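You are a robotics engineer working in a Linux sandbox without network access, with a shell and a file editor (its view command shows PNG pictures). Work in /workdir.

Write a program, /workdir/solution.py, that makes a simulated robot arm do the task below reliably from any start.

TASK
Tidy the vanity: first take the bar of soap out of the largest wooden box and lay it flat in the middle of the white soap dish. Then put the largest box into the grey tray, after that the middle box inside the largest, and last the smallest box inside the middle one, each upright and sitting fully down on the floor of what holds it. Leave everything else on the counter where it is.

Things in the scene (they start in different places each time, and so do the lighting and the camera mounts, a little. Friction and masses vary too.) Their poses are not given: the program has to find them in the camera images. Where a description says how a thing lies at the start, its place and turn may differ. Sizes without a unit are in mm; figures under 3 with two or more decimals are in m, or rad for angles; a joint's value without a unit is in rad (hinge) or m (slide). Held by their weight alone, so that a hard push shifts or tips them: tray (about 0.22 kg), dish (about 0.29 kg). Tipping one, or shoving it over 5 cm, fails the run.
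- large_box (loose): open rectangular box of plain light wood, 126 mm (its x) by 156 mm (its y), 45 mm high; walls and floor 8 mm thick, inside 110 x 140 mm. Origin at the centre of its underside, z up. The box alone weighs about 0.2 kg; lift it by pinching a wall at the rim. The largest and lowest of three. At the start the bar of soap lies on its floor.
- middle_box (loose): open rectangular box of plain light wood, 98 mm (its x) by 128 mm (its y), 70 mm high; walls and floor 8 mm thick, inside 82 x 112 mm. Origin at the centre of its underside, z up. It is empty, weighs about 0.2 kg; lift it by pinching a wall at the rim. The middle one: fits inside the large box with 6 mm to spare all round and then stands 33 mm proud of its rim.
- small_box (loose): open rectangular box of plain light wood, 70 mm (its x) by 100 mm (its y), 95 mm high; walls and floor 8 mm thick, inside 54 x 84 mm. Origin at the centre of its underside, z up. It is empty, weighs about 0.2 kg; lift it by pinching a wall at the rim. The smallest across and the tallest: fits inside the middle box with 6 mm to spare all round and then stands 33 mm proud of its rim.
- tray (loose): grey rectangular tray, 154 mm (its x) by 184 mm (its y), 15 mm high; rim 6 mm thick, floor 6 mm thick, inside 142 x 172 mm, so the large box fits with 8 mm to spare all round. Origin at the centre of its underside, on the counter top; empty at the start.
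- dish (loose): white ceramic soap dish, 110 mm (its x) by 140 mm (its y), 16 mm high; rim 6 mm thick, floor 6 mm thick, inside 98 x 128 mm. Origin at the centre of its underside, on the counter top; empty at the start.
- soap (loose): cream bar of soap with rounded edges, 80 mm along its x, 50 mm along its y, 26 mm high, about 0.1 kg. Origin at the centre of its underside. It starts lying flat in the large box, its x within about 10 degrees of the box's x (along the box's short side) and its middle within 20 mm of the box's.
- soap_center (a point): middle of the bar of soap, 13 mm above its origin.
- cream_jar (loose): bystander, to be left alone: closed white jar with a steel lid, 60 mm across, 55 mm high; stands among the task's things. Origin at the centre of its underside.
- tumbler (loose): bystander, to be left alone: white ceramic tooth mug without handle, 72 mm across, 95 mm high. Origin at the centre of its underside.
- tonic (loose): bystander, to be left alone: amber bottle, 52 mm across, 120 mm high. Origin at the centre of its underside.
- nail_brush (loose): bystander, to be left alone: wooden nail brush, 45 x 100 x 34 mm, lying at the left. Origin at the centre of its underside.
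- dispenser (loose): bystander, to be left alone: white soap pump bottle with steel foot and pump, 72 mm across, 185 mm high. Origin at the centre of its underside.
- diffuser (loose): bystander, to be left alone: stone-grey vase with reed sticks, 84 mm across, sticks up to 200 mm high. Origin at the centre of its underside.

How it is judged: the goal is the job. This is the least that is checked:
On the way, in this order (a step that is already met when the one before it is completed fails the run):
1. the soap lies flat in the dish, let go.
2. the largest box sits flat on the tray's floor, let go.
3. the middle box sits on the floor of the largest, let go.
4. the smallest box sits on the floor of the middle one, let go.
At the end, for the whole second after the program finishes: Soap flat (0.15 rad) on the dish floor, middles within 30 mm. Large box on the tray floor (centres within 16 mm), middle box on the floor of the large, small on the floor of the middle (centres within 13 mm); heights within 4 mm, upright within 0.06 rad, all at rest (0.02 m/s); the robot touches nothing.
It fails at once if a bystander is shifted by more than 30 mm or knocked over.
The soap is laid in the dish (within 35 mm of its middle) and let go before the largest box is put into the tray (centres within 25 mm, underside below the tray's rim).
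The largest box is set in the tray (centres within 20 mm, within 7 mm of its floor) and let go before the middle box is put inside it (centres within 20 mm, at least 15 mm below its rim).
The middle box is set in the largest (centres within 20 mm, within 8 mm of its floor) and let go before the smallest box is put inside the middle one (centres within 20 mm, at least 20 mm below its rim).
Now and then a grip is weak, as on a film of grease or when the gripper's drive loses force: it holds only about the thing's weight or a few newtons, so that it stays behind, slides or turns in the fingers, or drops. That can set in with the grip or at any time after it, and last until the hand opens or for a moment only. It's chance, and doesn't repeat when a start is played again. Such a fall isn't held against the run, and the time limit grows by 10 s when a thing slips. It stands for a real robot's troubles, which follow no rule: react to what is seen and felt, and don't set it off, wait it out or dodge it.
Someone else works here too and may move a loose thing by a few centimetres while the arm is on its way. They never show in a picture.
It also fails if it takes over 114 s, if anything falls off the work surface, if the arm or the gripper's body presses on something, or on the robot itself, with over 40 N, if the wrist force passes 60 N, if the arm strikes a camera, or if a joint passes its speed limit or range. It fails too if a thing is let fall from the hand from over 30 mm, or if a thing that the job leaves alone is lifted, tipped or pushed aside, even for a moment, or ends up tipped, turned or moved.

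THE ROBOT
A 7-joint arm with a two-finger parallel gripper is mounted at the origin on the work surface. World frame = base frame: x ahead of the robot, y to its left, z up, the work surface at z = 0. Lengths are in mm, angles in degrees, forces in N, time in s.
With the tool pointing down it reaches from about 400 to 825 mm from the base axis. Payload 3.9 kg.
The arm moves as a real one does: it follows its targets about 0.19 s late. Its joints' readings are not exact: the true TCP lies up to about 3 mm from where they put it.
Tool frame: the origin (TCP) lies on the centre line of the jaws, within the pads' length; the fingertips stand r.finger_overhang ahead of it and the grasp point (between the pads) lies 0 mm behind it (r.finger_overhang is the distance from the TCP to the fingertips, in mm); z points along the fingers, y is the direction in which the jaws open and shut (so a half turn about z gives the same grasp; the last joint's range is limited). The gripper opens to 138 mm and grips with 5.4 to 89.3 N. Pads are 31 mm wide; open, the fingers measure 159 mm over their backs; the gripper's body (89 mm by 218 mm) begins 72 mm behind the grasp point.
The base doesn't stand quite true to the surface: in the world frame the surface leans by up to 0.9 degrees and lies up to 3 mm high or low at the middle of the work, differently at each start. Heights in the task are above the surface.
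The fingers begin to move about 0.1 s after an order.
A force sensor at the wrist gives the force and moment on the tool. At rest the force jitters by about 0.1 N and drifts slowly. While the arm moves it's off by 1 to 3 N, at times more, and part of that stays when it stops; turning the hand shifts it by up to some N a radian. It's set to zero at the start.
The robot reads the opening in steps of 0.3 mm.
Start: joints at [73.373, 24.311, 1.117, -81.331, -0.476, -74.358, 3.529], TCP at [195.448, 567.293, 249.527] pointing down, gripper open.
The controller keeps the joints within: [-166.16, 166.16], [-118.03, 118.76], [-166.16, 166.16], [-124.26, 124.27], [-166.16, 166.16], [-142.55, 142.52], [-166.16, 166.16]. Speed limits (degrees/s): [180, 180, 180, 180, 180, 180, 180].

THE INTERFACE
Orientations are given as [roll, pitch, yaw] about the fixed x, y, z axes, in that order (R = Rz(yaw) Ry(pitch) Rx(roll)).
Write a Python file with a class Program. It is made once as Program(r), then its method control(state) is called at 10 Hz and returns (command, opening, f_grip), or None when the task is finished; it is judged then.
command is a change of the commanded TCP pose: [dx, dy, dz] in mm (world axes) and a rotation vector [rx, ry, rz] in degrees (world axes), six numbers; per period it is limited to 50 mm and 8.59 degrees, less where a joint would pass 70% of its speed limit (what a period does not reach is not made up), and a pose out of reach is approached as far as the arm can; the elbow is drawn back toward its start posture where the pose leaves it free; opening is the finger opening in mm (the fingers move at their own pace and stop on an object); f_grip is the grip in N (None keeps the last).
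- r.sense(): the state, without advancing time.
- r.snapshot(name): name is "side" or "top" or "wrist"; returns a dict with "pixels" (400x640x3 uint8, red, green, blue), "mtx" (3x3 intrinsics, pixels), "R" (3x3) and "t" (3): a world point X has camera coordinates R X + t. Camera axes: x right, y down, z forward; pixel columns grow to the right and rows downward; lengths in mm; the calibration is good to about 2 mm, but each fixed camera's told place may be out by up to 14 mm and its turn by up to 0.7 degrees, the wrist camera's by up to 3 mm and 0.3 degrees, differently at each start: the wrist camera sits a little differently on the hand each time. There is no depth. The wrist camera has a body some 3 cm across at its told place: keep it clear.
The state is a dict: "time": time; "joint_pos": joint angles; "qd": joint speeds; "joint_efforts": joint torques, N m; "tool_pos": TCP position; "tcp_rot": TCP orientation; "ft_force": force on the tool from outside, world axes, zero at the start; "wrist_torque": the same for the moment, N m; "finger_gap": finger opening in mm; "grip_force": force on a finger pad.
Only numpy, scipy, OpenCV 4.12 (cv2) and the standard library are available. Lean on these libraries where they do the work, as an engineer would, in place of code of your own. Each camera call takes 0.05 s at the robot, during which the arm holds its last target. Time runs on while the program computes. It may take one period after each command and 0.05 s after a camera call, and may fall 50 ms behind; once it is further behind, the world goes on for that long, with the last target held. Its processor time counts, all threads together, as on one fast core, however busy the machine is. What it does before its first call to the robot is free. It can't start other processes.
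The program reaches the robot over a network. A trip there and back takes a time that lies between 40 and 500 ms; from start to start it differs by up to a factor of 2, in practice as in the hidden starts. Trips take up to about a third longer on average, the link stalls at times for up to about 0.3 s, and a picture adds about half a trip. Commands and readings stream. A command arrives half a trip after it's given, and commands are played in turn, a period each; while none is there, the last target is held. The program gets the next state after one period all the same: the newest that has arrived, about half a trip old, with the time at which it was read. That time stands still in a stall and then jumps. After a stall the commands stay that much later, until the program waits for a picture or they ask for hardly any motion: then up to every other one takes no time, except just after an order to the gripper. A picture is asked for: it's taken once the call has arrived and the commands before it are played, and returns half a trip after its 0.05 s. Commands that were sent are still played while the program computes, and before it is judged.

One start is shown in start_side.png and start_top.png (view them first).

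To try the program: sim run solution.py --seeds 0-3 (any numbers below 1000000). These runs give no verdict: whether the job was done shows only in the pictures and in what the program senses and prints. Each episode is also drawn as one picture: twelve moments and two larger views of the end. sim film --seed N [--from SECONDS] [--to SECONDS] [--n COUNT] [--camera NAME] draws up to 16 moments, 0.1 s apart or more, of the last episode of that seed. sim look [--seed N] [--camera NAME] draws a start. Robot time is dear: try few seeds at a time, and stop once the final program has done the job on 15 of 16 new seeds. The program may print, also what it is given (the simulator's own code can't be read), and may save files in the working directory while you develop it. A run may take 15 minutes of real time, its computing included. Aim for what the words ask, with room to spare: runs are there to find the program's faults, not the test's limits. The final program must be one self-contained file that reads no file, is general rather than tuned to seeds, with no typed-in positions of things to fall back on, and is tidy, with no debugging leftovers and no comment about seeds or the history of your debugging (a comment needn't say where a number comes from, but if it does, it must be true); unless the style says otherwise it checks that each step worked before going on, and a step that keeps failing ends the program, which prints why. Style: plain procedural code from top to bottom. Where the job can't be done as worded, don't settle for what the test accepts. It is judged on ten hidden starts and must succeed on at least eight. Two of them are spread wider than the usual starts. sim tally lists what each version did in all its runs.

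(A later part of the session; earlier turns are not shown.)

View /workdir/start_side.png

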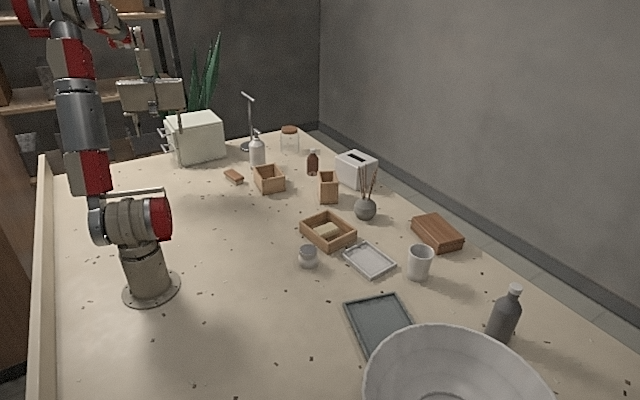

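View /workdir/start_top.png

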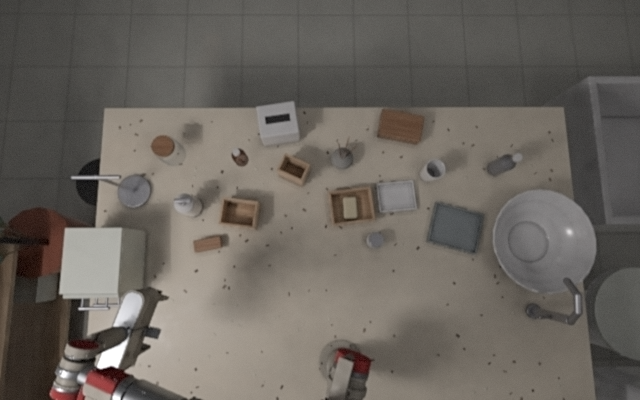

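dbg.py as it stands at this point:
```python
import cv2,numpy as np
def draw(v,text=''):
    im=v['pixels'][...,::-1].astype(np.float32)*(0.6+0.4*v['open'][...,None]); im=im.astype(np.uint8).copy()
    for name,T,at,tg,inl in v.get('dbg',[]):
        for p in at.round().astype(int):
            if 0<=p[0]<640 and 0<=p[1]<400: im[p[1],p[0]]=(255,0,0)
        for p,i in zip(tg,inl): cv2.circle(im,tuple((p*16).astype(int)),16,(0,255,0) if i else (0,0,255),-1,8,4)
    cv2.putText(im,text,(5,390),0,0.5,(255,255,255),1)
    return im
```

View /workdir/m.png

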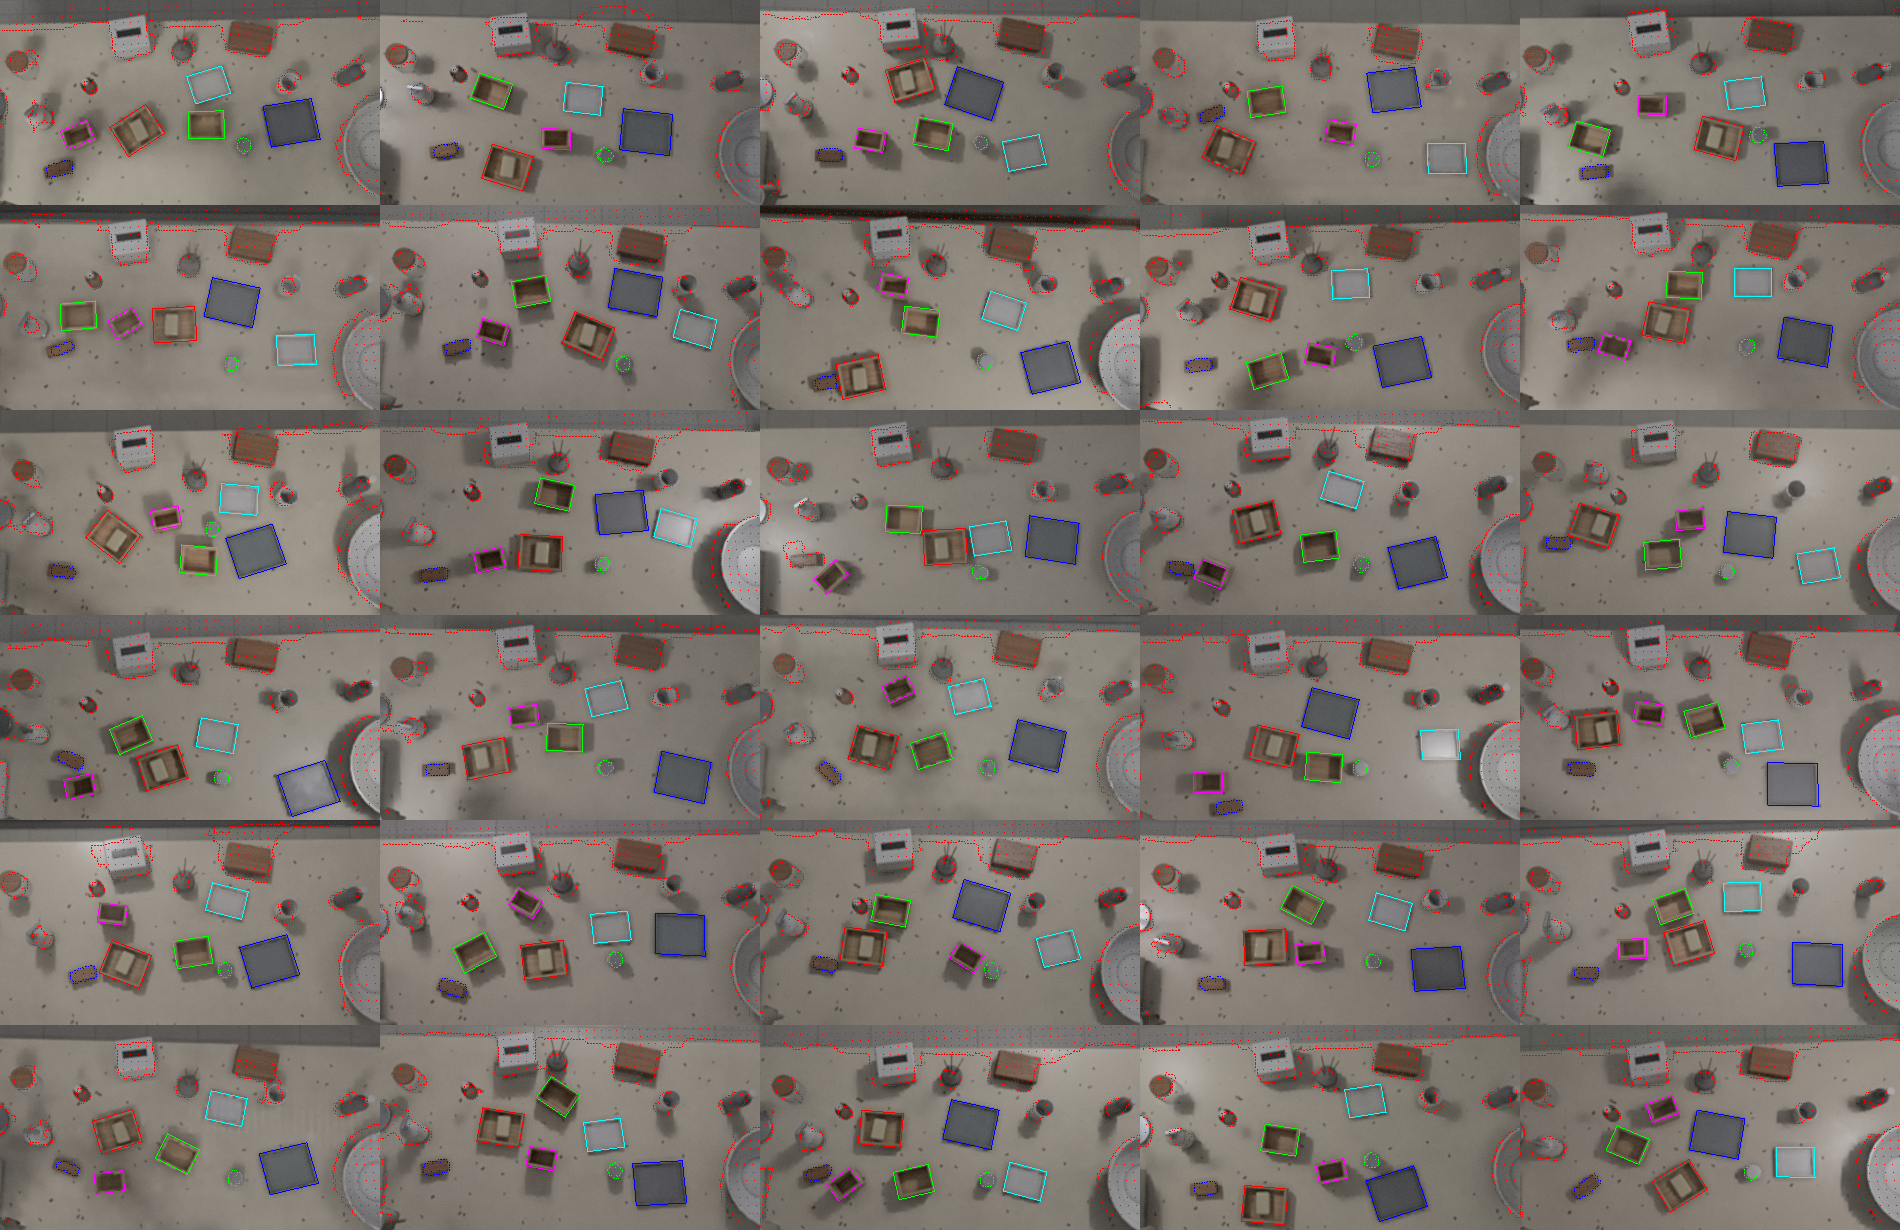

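```bash
cd /workdir; cat > show.py <<'E'
import pickle,sys,glob,cv2,numpy as np
from dbg import draw
f=glob.glob(f'data/r_*{sys.argv[1]}*.pkl')[0]; D=pickle.load(open(f,'rb'))
idx=[int(a) for a in sys.argv[2:]] or range(len(D['views']))
ims=[draw(D['views'][i],str(i)) for i in idx]
cols=3 if len(ims)<=12 else 4
if cols==4: ims=[cv2.resize(m,None,fx=.75,fy=.75,interpolation=cv2.INTER_AREA) for m in ims]
while len(ims)%cols: ims.append(ims[0]*0)
cv2.imwrite('m.png',np.vstack([np.hstack(ims[i:i+cols]) for i in range(0,len(ims),cols)]))
E
sim run dev.py --seeds 1
```

```text
seed 1: ran (71.87 s, 0.76 s of it while the program computed)
  peaks (forces smoothed over 0.04 s; joint_speed as a share of its limit): {'wrist_N': 15.93, 'joint_speed': 0.52}
  printed:
    {'tray': 0.77, 'dish': 0.93, 'large': 0.76, 'middle': 0.74, 'small': 0.8}
          grasp cost 1.2 [500. 217.  27. 180.   0.  32.] crowding 0.0 awk 0.0
        look 1 t=3.7 [478.8 203.8 240.  180.    0.   32. ] err [-0.9  0.1  0. ] -0.03 gap 68.2 grip 0 [ 0.7  0.1 -0.6]
          large: score 0.90 share 0.82 [506.7 199.1   0.9] yaw 32.4 tilt 0.1 moved [  6.7 -17.9   0.9] 0.4
          dish: score 0.47 share 0.85 [683.8 -81.9  -1.9] yaw 16.2 tilt 0.1 moved [ 13.8 -28.9  -1.9] 0.2
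          small: score 0.72 share 0.98 [494.2 407.4   1.1] yaw 21.2 tilt 0.3 moved [ 10.2 -15.6   1.1] -2.8
          large: score 0.89 share 0.82 [506.7 199.1   0.9] yaw 32.4 tilt 0.2 moved [-0.  0.  0.] 0.0
          soap blob [512.2 194.5  25.9] 26.3 81.0 50.5
      soap t=3.7
          grasp cost 1.2 [512.2 194.5  27.9 180.    0.   26.3] crowding 0.0 awk 0.0
        look 2 t=5.6 [489.8 183.4 150.  180.    0.   26.3] err [-0.2  0.8  0.4] -0.08 gap 68.2 grip 0 [-0.  -0.1  0.1]
          large: score 0.79 share 0.82 [507.  199.2   0.3] yaw 32.5 tilt 0.2 moved [ 0.2  0.  -0.6] 0.1
          soap blob [512.3 194.8  25.3] 26.3 80.7 49.9
          grasp cost 1.2 [512.3 194.8  27.3 180.    0.   26.3] crowding 0.0 awk 0.0
        look 3 t=9.7 [512.3 194.8 109.  180.    0.   26.3] err [-1.1 -0.8 -9.5] -0.04 gap 49.9 grip 40 [ 0.4 -0.2 -0.3]
        look 4 t=12.4 [635.8 -95.9 109.  180.    0.   16.2] err [-0.3 -0.8  0.3] -0.20 gap 49.9 grip 40 [ 0.2 -0.3 -1.1]
          dish: score 0.78 share 0.95 [681.3 -73.   -3. ] yaw 16.1 tilt 0.2 moved [-2.5  8.9 -1.1] -0.2
        look 5 t=14.2 [681.3 -73.   48.  180.    0.   16.1] err [-0.1 -2.8  1.1] -0.24 gap 49.9 grip 40 [ 0.  -0.2 -0.7]
          dish: score 0.59 share 0.89 [681.8 -73.   -3.8] yaw 16.1 tilt 0.1 moved [ 0.5 -0.  -0.8] 0.0
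            z 25.4 34.3 [-0.3 -1.1 -0.9] [-4.6 -5.7 -1.6]
            z 24.6 31.4 [-0.1 -0.4 -1.7] [-3.6 -5.1 -0.8]
            z 23.8 29.0 [-0.2  0.5 -1.5] [-2.8 -5.5 -0.1]
            z 23.0 27.1 [ 0.4 -0.7 -1. ] [-5.  -4.9 -0.6]
            z 22.2 26.3 [-0.  -0.5 -1.1] [-4.7 -4.9 -0.8]
            z 21.4 24.9 [-0.3 -0.5 -1.4] [-4.6 -5.1 -1.2]
            z 20.6 24.0 [-0.2  0.  -1.5] [-4.3 -5.  -0. ]
            z 19.8 23.7 [-0.5  0.1  1. ] [-4.7  4.8 -0.9]
            z 19.0 23.7 [-0.9  0.1  4.3] [-9.8 20.9 -2.1]
          landed 2.5 from expected
        look 6 t=18.2 [657.7 -80.  150.  180.    0.   16.1] err [-0.6 -0.2 -1.8] -0.02 gap 62.1 grip 0 [-0.2 -0.4  0.1]
          dish: score 0.74 share 1.00 [681.3 -73.   -2.7] yaw 16.0 tilt 0.2 moved [-0.5  0.   1.1] -0.0
          soap blob [680.4 -71.2  20.3] 16.0 83.1 47.6
          seated soap: [-0.3  2.   6. ] yaw -0.1
      large t=18.2
          grasp cost 1.9 [457.2 167.5  34.3 180.    0.  -57.5] crowding 0.0 awk 0.0
        look 7 t=20.8 [443.8 188.6 150.  180.    0.  -57.5] err [0.2 2.1 1.5] 0.24 gap 27.8 grip 0 [-0.7  0.   0.4]
          large: score 0.78 share 0.87 [511.2 201.4  -0. ] yaw 32.3 tilt 0.3 moved [ 4.2  2.2 -0.3] -0.2
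          grasp cost 0.4 [461.3 169.8  34.  180.    0.  -57.7] crowding 0.0 awk 0.0
        look 8 t=25.7 [461.3 169.8 254.4 180.    0.  -57.7] err [ -3.   -1.2 -12.8] -0.02 gap 7.7 grip 60 [-0.2  0.4 -2.2]
          held large: share 0.91 [ 2.9 -0.8 -0.8] [-0.4 -0.3  0.2] in hand [  0.8 -61.9  34.9] tilt 0.2
        look 9 t=28.8 [ 513.5 -352.9  255.6  180.1   -0.2  -82. ] err [-0.8  0.5  0.2] -0.05 gap 7.7 grip 60 [-0.3  1.1 -2.3]
          held large: share 0.71 [0.4 0.4 0.2] [ 0.5 -1.  -0. ] in hand [  0.4 -62.2  34.6] tilt 1.4
          tray: score 0.54 share 0.91 [ 535.1 -376.4   -0.7] yaw 8.8 tilt 0.1 moved [ 4.9 -5.5 -0.7] 0.8
        look 10 t=31.4 [ 474.2 -385.    66.3  178.8   -0.4  -81.4] err [ 0.1 -0.3  1. ] -0.03 gap 7.7 grip 60 [-0.7  0.7 -1.9]
          held large: share 0.80 [-0.6 -0.7 -0.4] [-0.6  0.4  0.3] in hand [  1.1 -61.6  35.1] tilt 0.8
          tray: score 0.38 share 0.99 [ 534.4 -376.7   -3.7] yaw 8.8 tilt 0.0 moved [-0.7 -0.3 -3.1] -0.0
            z 42.5 52.5 [-0.9  1.  -2.5] [-6.5  7.1 -2.8]
            z 41.7 49.2 [-0.5  1.2 -3. ] [-7.3  6.9 -3.4]
            z 40.9 46.0 [-0.6  0.8 -2.3] [-8.1  7.4 -3.7]
            z 40.1 43.9 [-0.5  0.8 -2.4] [-8.5  7.1 -3.3]
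            z 39.3 43.1 [-0.8  0.8 -1.8] [-8.2  7.4 -3.3]
            z 38.5 42.1 [-0.5  1.  -2.2] [-6.5  7.5 -3.3]
            z 37.7 41.4 [-0.8  1.4 -0.6] [-9.9 -2.1 -2.6]
            z 36.9 41.0 [-1.4  1.3  0.5] [-14.2  -8.9  -2.6]
            z 36.1 40.7 [-1.6  1.8  3. ] [-23.2  -6.1  -2. ]
          landed 2.4 from expected
        look 11 t=35.3 [ 470.2 -359.9  150.   180.     0.   -81.6] err [-1.   0.5 -1.7] 0.10 gap 19.8 grip 0 [-0.4  1.1  0.1]
          large: score 0.80 share 0.87 [ 536.5 -377.8    5.2] yaw 8.7 tilt 0.1 moved [ 2.1 -1.1  0.5] -0.0
          seated large: [ 1.9 -1.4  9. ] yaw -0.0
      middle t=35.3
          grasp cost 1.0 [478.2 -50.9  59.  180.    0.  -90. ] crowding 0.0 awk 0.0
        look 12 t=37.9 [478.2 -25.9 150.  180.    0.  -90. ] err [0.4 2.4 1.1] 0.29 gap 27.8 grip 0 [-0.5  1.2  0.2]
          middle: score 0.67 share 0.90 [528.7 -50.4  -0.5] yaw 0.0 tilt 0.3 moved [ 5.5  0.5 -0.5] 0.0
          grasp cost 0.5 [483.7 -50.4  58.5 180.    0.  -90. ] crowding 0.0 awk 0.0
        look 13 t=42.7 [483.7 -50.4 279.3 180.    0.  -90. ] err [ -2.6  -0.2 -12.3] -0.16 gap 7.7 grip 60 [-0.1  1.2 -1.9]
          held middle: share 0.88 [ 2.7 -0.1  0.6] [ 0.2 -0.5  0. ] in hand [  0.1 -47.7  58.4] tilt 0.5
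        look 14 t=45.2 [ 533.8 -358.   279.2  179.7    0.   -81.3] err [-1.1 -0.2  0.8] -0.16 gap 7.7 grip 60 [-1.5  1.4 -2.1]
          held middle: share 0.72 [-0.3 -0.1  0. ] [-1.   0.3 -0.2] in hand [  0.2 -47.4  58.3] tilt 0.9
          large: score 0.46 share 0.78 [ 536.3 -375.6    3.8] yaw 8.8 tilt 0.3 moved [-0.2  2.2 -1.4] 0.0
        look 15 t=47.6 [ 490.  -383.6  123.5  179.5    0.8  -81. ] err [-0.3 -0.4  0.8] -0.15 gap 7.7 grip 60 [-0.5  0.6 -2.2]
          held middle: share 0.67 [0.1 0.4 0.7] [ 0.3 -1.4 -0. ] in hand [ -0.2 -47.6  57.6] tilt 1.6
          large: score 0.40 share 0.84 [ 536.2 -377.1    4.4] yaw 8.6 tilt 0.1 moved [-0.1 -1.5  0.6] -0.2
            z 75.8 88.6 [-0.5  0.6 -1.8] [-4.9 -0.6 -2.4]
            z 75.0 83.4 [-0.5  1.2 -2.7] [-5.1  0.3 -2.6]
            z 74.2 79.8 [-0.4  0.5 -1.9] [-5.4 -1.2 -2.6]
            z 73.4 77.7 [-0.3  0.6 -2.3] [-7.   0.3 -3. ]
            z 72.6 76.9 [-0.4  1.1 -1.9] [-7.5  0.  -2.9]
            z 71.8 76.1 [-0.8  0.7 -2.3] [-8.9  3.3 -3.3]
            z 71.0 75.4 [-0.4  0.9 -2.1] [-7.  -2.4 -3. ]
            z 70.2 74.7 [-1.4  1.1  1.4] [-17.5 -13.7  -3.4]
            z 69.4 74.2 [-1.4  0.7  3.2] [-25.2 -21.2  -5.4]
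          landed 2.6 from expected
        look 16 t=51.7 [ 487.4 -360.   160.   180.     0.   -81.2] err [ 1.9 -1.2  0.6] 0.09 gap 19.8 grip 0 [-0.5  1.   0.1]
          large: score 0.45 share 0.78 [ 535.9 -377.6    4.1] yaw 8.8 tilt 0.1 moved [-0.3 -0.5 -0.3] 0.2
          middle: score 1.00 share 0.88 [ 539.2 -378.2   14.2] yaw 9.0 tilt 0.1 moved [ 3.3 -0.6 -0.6] 0.2
          seated middle: [ 3.1 -1.1 10. ] yaw 0.2
      small t=51.7
          grasp cost 1.6 [465.3 396.2  85.1 180.    0.  -68.8] crowding 0.0 awk 0.0
        look 17 t=55.7 [456.3 419.5 171.1 180.    0.  -68.8] err [-0.1 -0.8  0.2] 0.01 gap 27.8 grip 0 [-0.6  1.1 -0.1]
          small: score 0.60 share 0.93 [497.9 410.7   0.3] yaw 21.1 tilt 0.2 moved [ 3.7  3.3 -0.9] -0.1
          grasp cost 0.7 [469.  399.5  84.3 180.    0.  -68.9] crowding 0.0 awk 0.0
        look 18 t=59.8 [469.  399.5 188.3 180.    0.  -68.9] err [-0.6 -0.6 -9.8] -0.01 gap 7.7 grip 60 [-0.9  0.7 -1.7]
          held small: share 0.80 [ 2.6  0.8 -0.7] [ 0.6 -0.3 -0.1] in hand [ -0.8 -33.6  84.7] tilt 0.5
        look 19 t=63.6 [ 549.7 -356.4  203.1  180.2    0.   -81. ] err [-1.   0.1  0.5] -0.06 gap 7.7 grip 60 [-0.7  0.9 -1.3]
          held small: share 0.82 [ 0.1 -0.  -0. ] [-0.5 -0.3 -0.1] in hand [ -0.7 -33.8  84.7] tilt 0.6
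          large: score 0.47 share 0.71 [ 535.6 -377.6    4.1] yaw 8.7 tilt 0.1 moved [-0.4  0.  -0.1] -0.1
          middle: score 1.00 share 0.94 [ 539.6 -377.7   14.8] yaw 8.9 tilt 0.1 moved [0.7 0.5 0.7] -0.0
        look 20 t=65.3 [ 506.9 -383.5  185.8  179.6   -0.1  -80.9] err [2.3 2.9 0.3] 0.36 gap 7.7 grip 60 [-0.2  0.9 -1.4]
          held small: share 0.81 [-0.1  0.   0.4] [-0.  -0.   0.2] in hand [ -0.7 -33.7  84.4] tilt 0.1
          large: score 0.53 share 0.98 [ 536.2 -377.2    4.8] yaw 8.6 tilt 0.1 moved [0.6 0.5 0.8] -0.1
          middle: score 1.00 share 0.81 [ 539.  -379.3   15.5] yaw 9.1 tilt 0.1 moved [-1.3 -2.1 -0.1] 0.3
            z 112.4 124.3 [-1.   0.2 -1.6] [-6.4  0.1 -2.7]
            z 111.6 120.5 [-1.2  0.7 -1.5] [-5.9  0.7 -3.4]
            z 110.8 116.1 [-0.5  1.5 -1.5] [-6.1  1.2 -2.3]
            z 110.0 114.1 [-0.7  1.  -1.2] [-7.7  0.3 -3. ]
            z 109.2 112.9 [-0.5  0.8 -1.6] [-5.2  0.7 -2.8]
            z 108.4 112.1 [-0.4  0.8 -1.4] [-5.7  0.3 -2.7]
            z 107.6 111.3 [-0.8  1.  -1.5] [-5.3  0.5 -3.3]
            z 106.8 110.4 [-0.8  0.9 -1.7] [-5.8  0.4 -2.6]
            z 106.0 109.7 [-0.7  0.9 -1.3] [-5.9  0.7 -2.3]
            z 105.2 108.9 [-0.4  1.1 -1.4] [-6.1  0.7 -2.1]
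            z 104.4 107.9 [-0.5  0.9 -1.3] [-5.5  0.  -2.2]
            z 103.6 107.2 [-0.2  1.  -1.1] [-6.   0.4 -2.8]
            z 102.8 106.9 [-0.5  2.   2.4] [-1.6  6.4 -2.6]
            z 102.0 106.8 [-0.7  2.1  4.9] [-0.  12.9 -3.6]
          landed -1.4 from expected
        look 21 t=70.3 [ 502.5 -360.5  192.2  180.     0.   -80.9] err [-0.6  0.1 -1. ] 0.12 gap 19.8 grip 0 [-0.5  1.   0.1]
          large: score 0.46 share 0.99 [ 536.3 -377.9    2.6] yaw 8.7 tilt 0.0 moved [ 0.1 -0.7 -2.2] 0.1
          middle: score 1.00 share 0.75 [ 539.5 -377.8   13.3] yaw 9.0 tilt 0.1 moved [0.5 2.2 0. ] -0.3
          small: score 1.00 share 0.93 [ 541.1 -380.1   20.8] yaw 8.9 tilt 0.1 moved [ 1.6 -2.2  0.9] -0.0
          seated small: [ 1.2 -2.4  7.5] yaw -0.0
    done
    saved 215678_906
seed 1 drawn, picture: /workdir/pics/film_6_1.png
1 run
```

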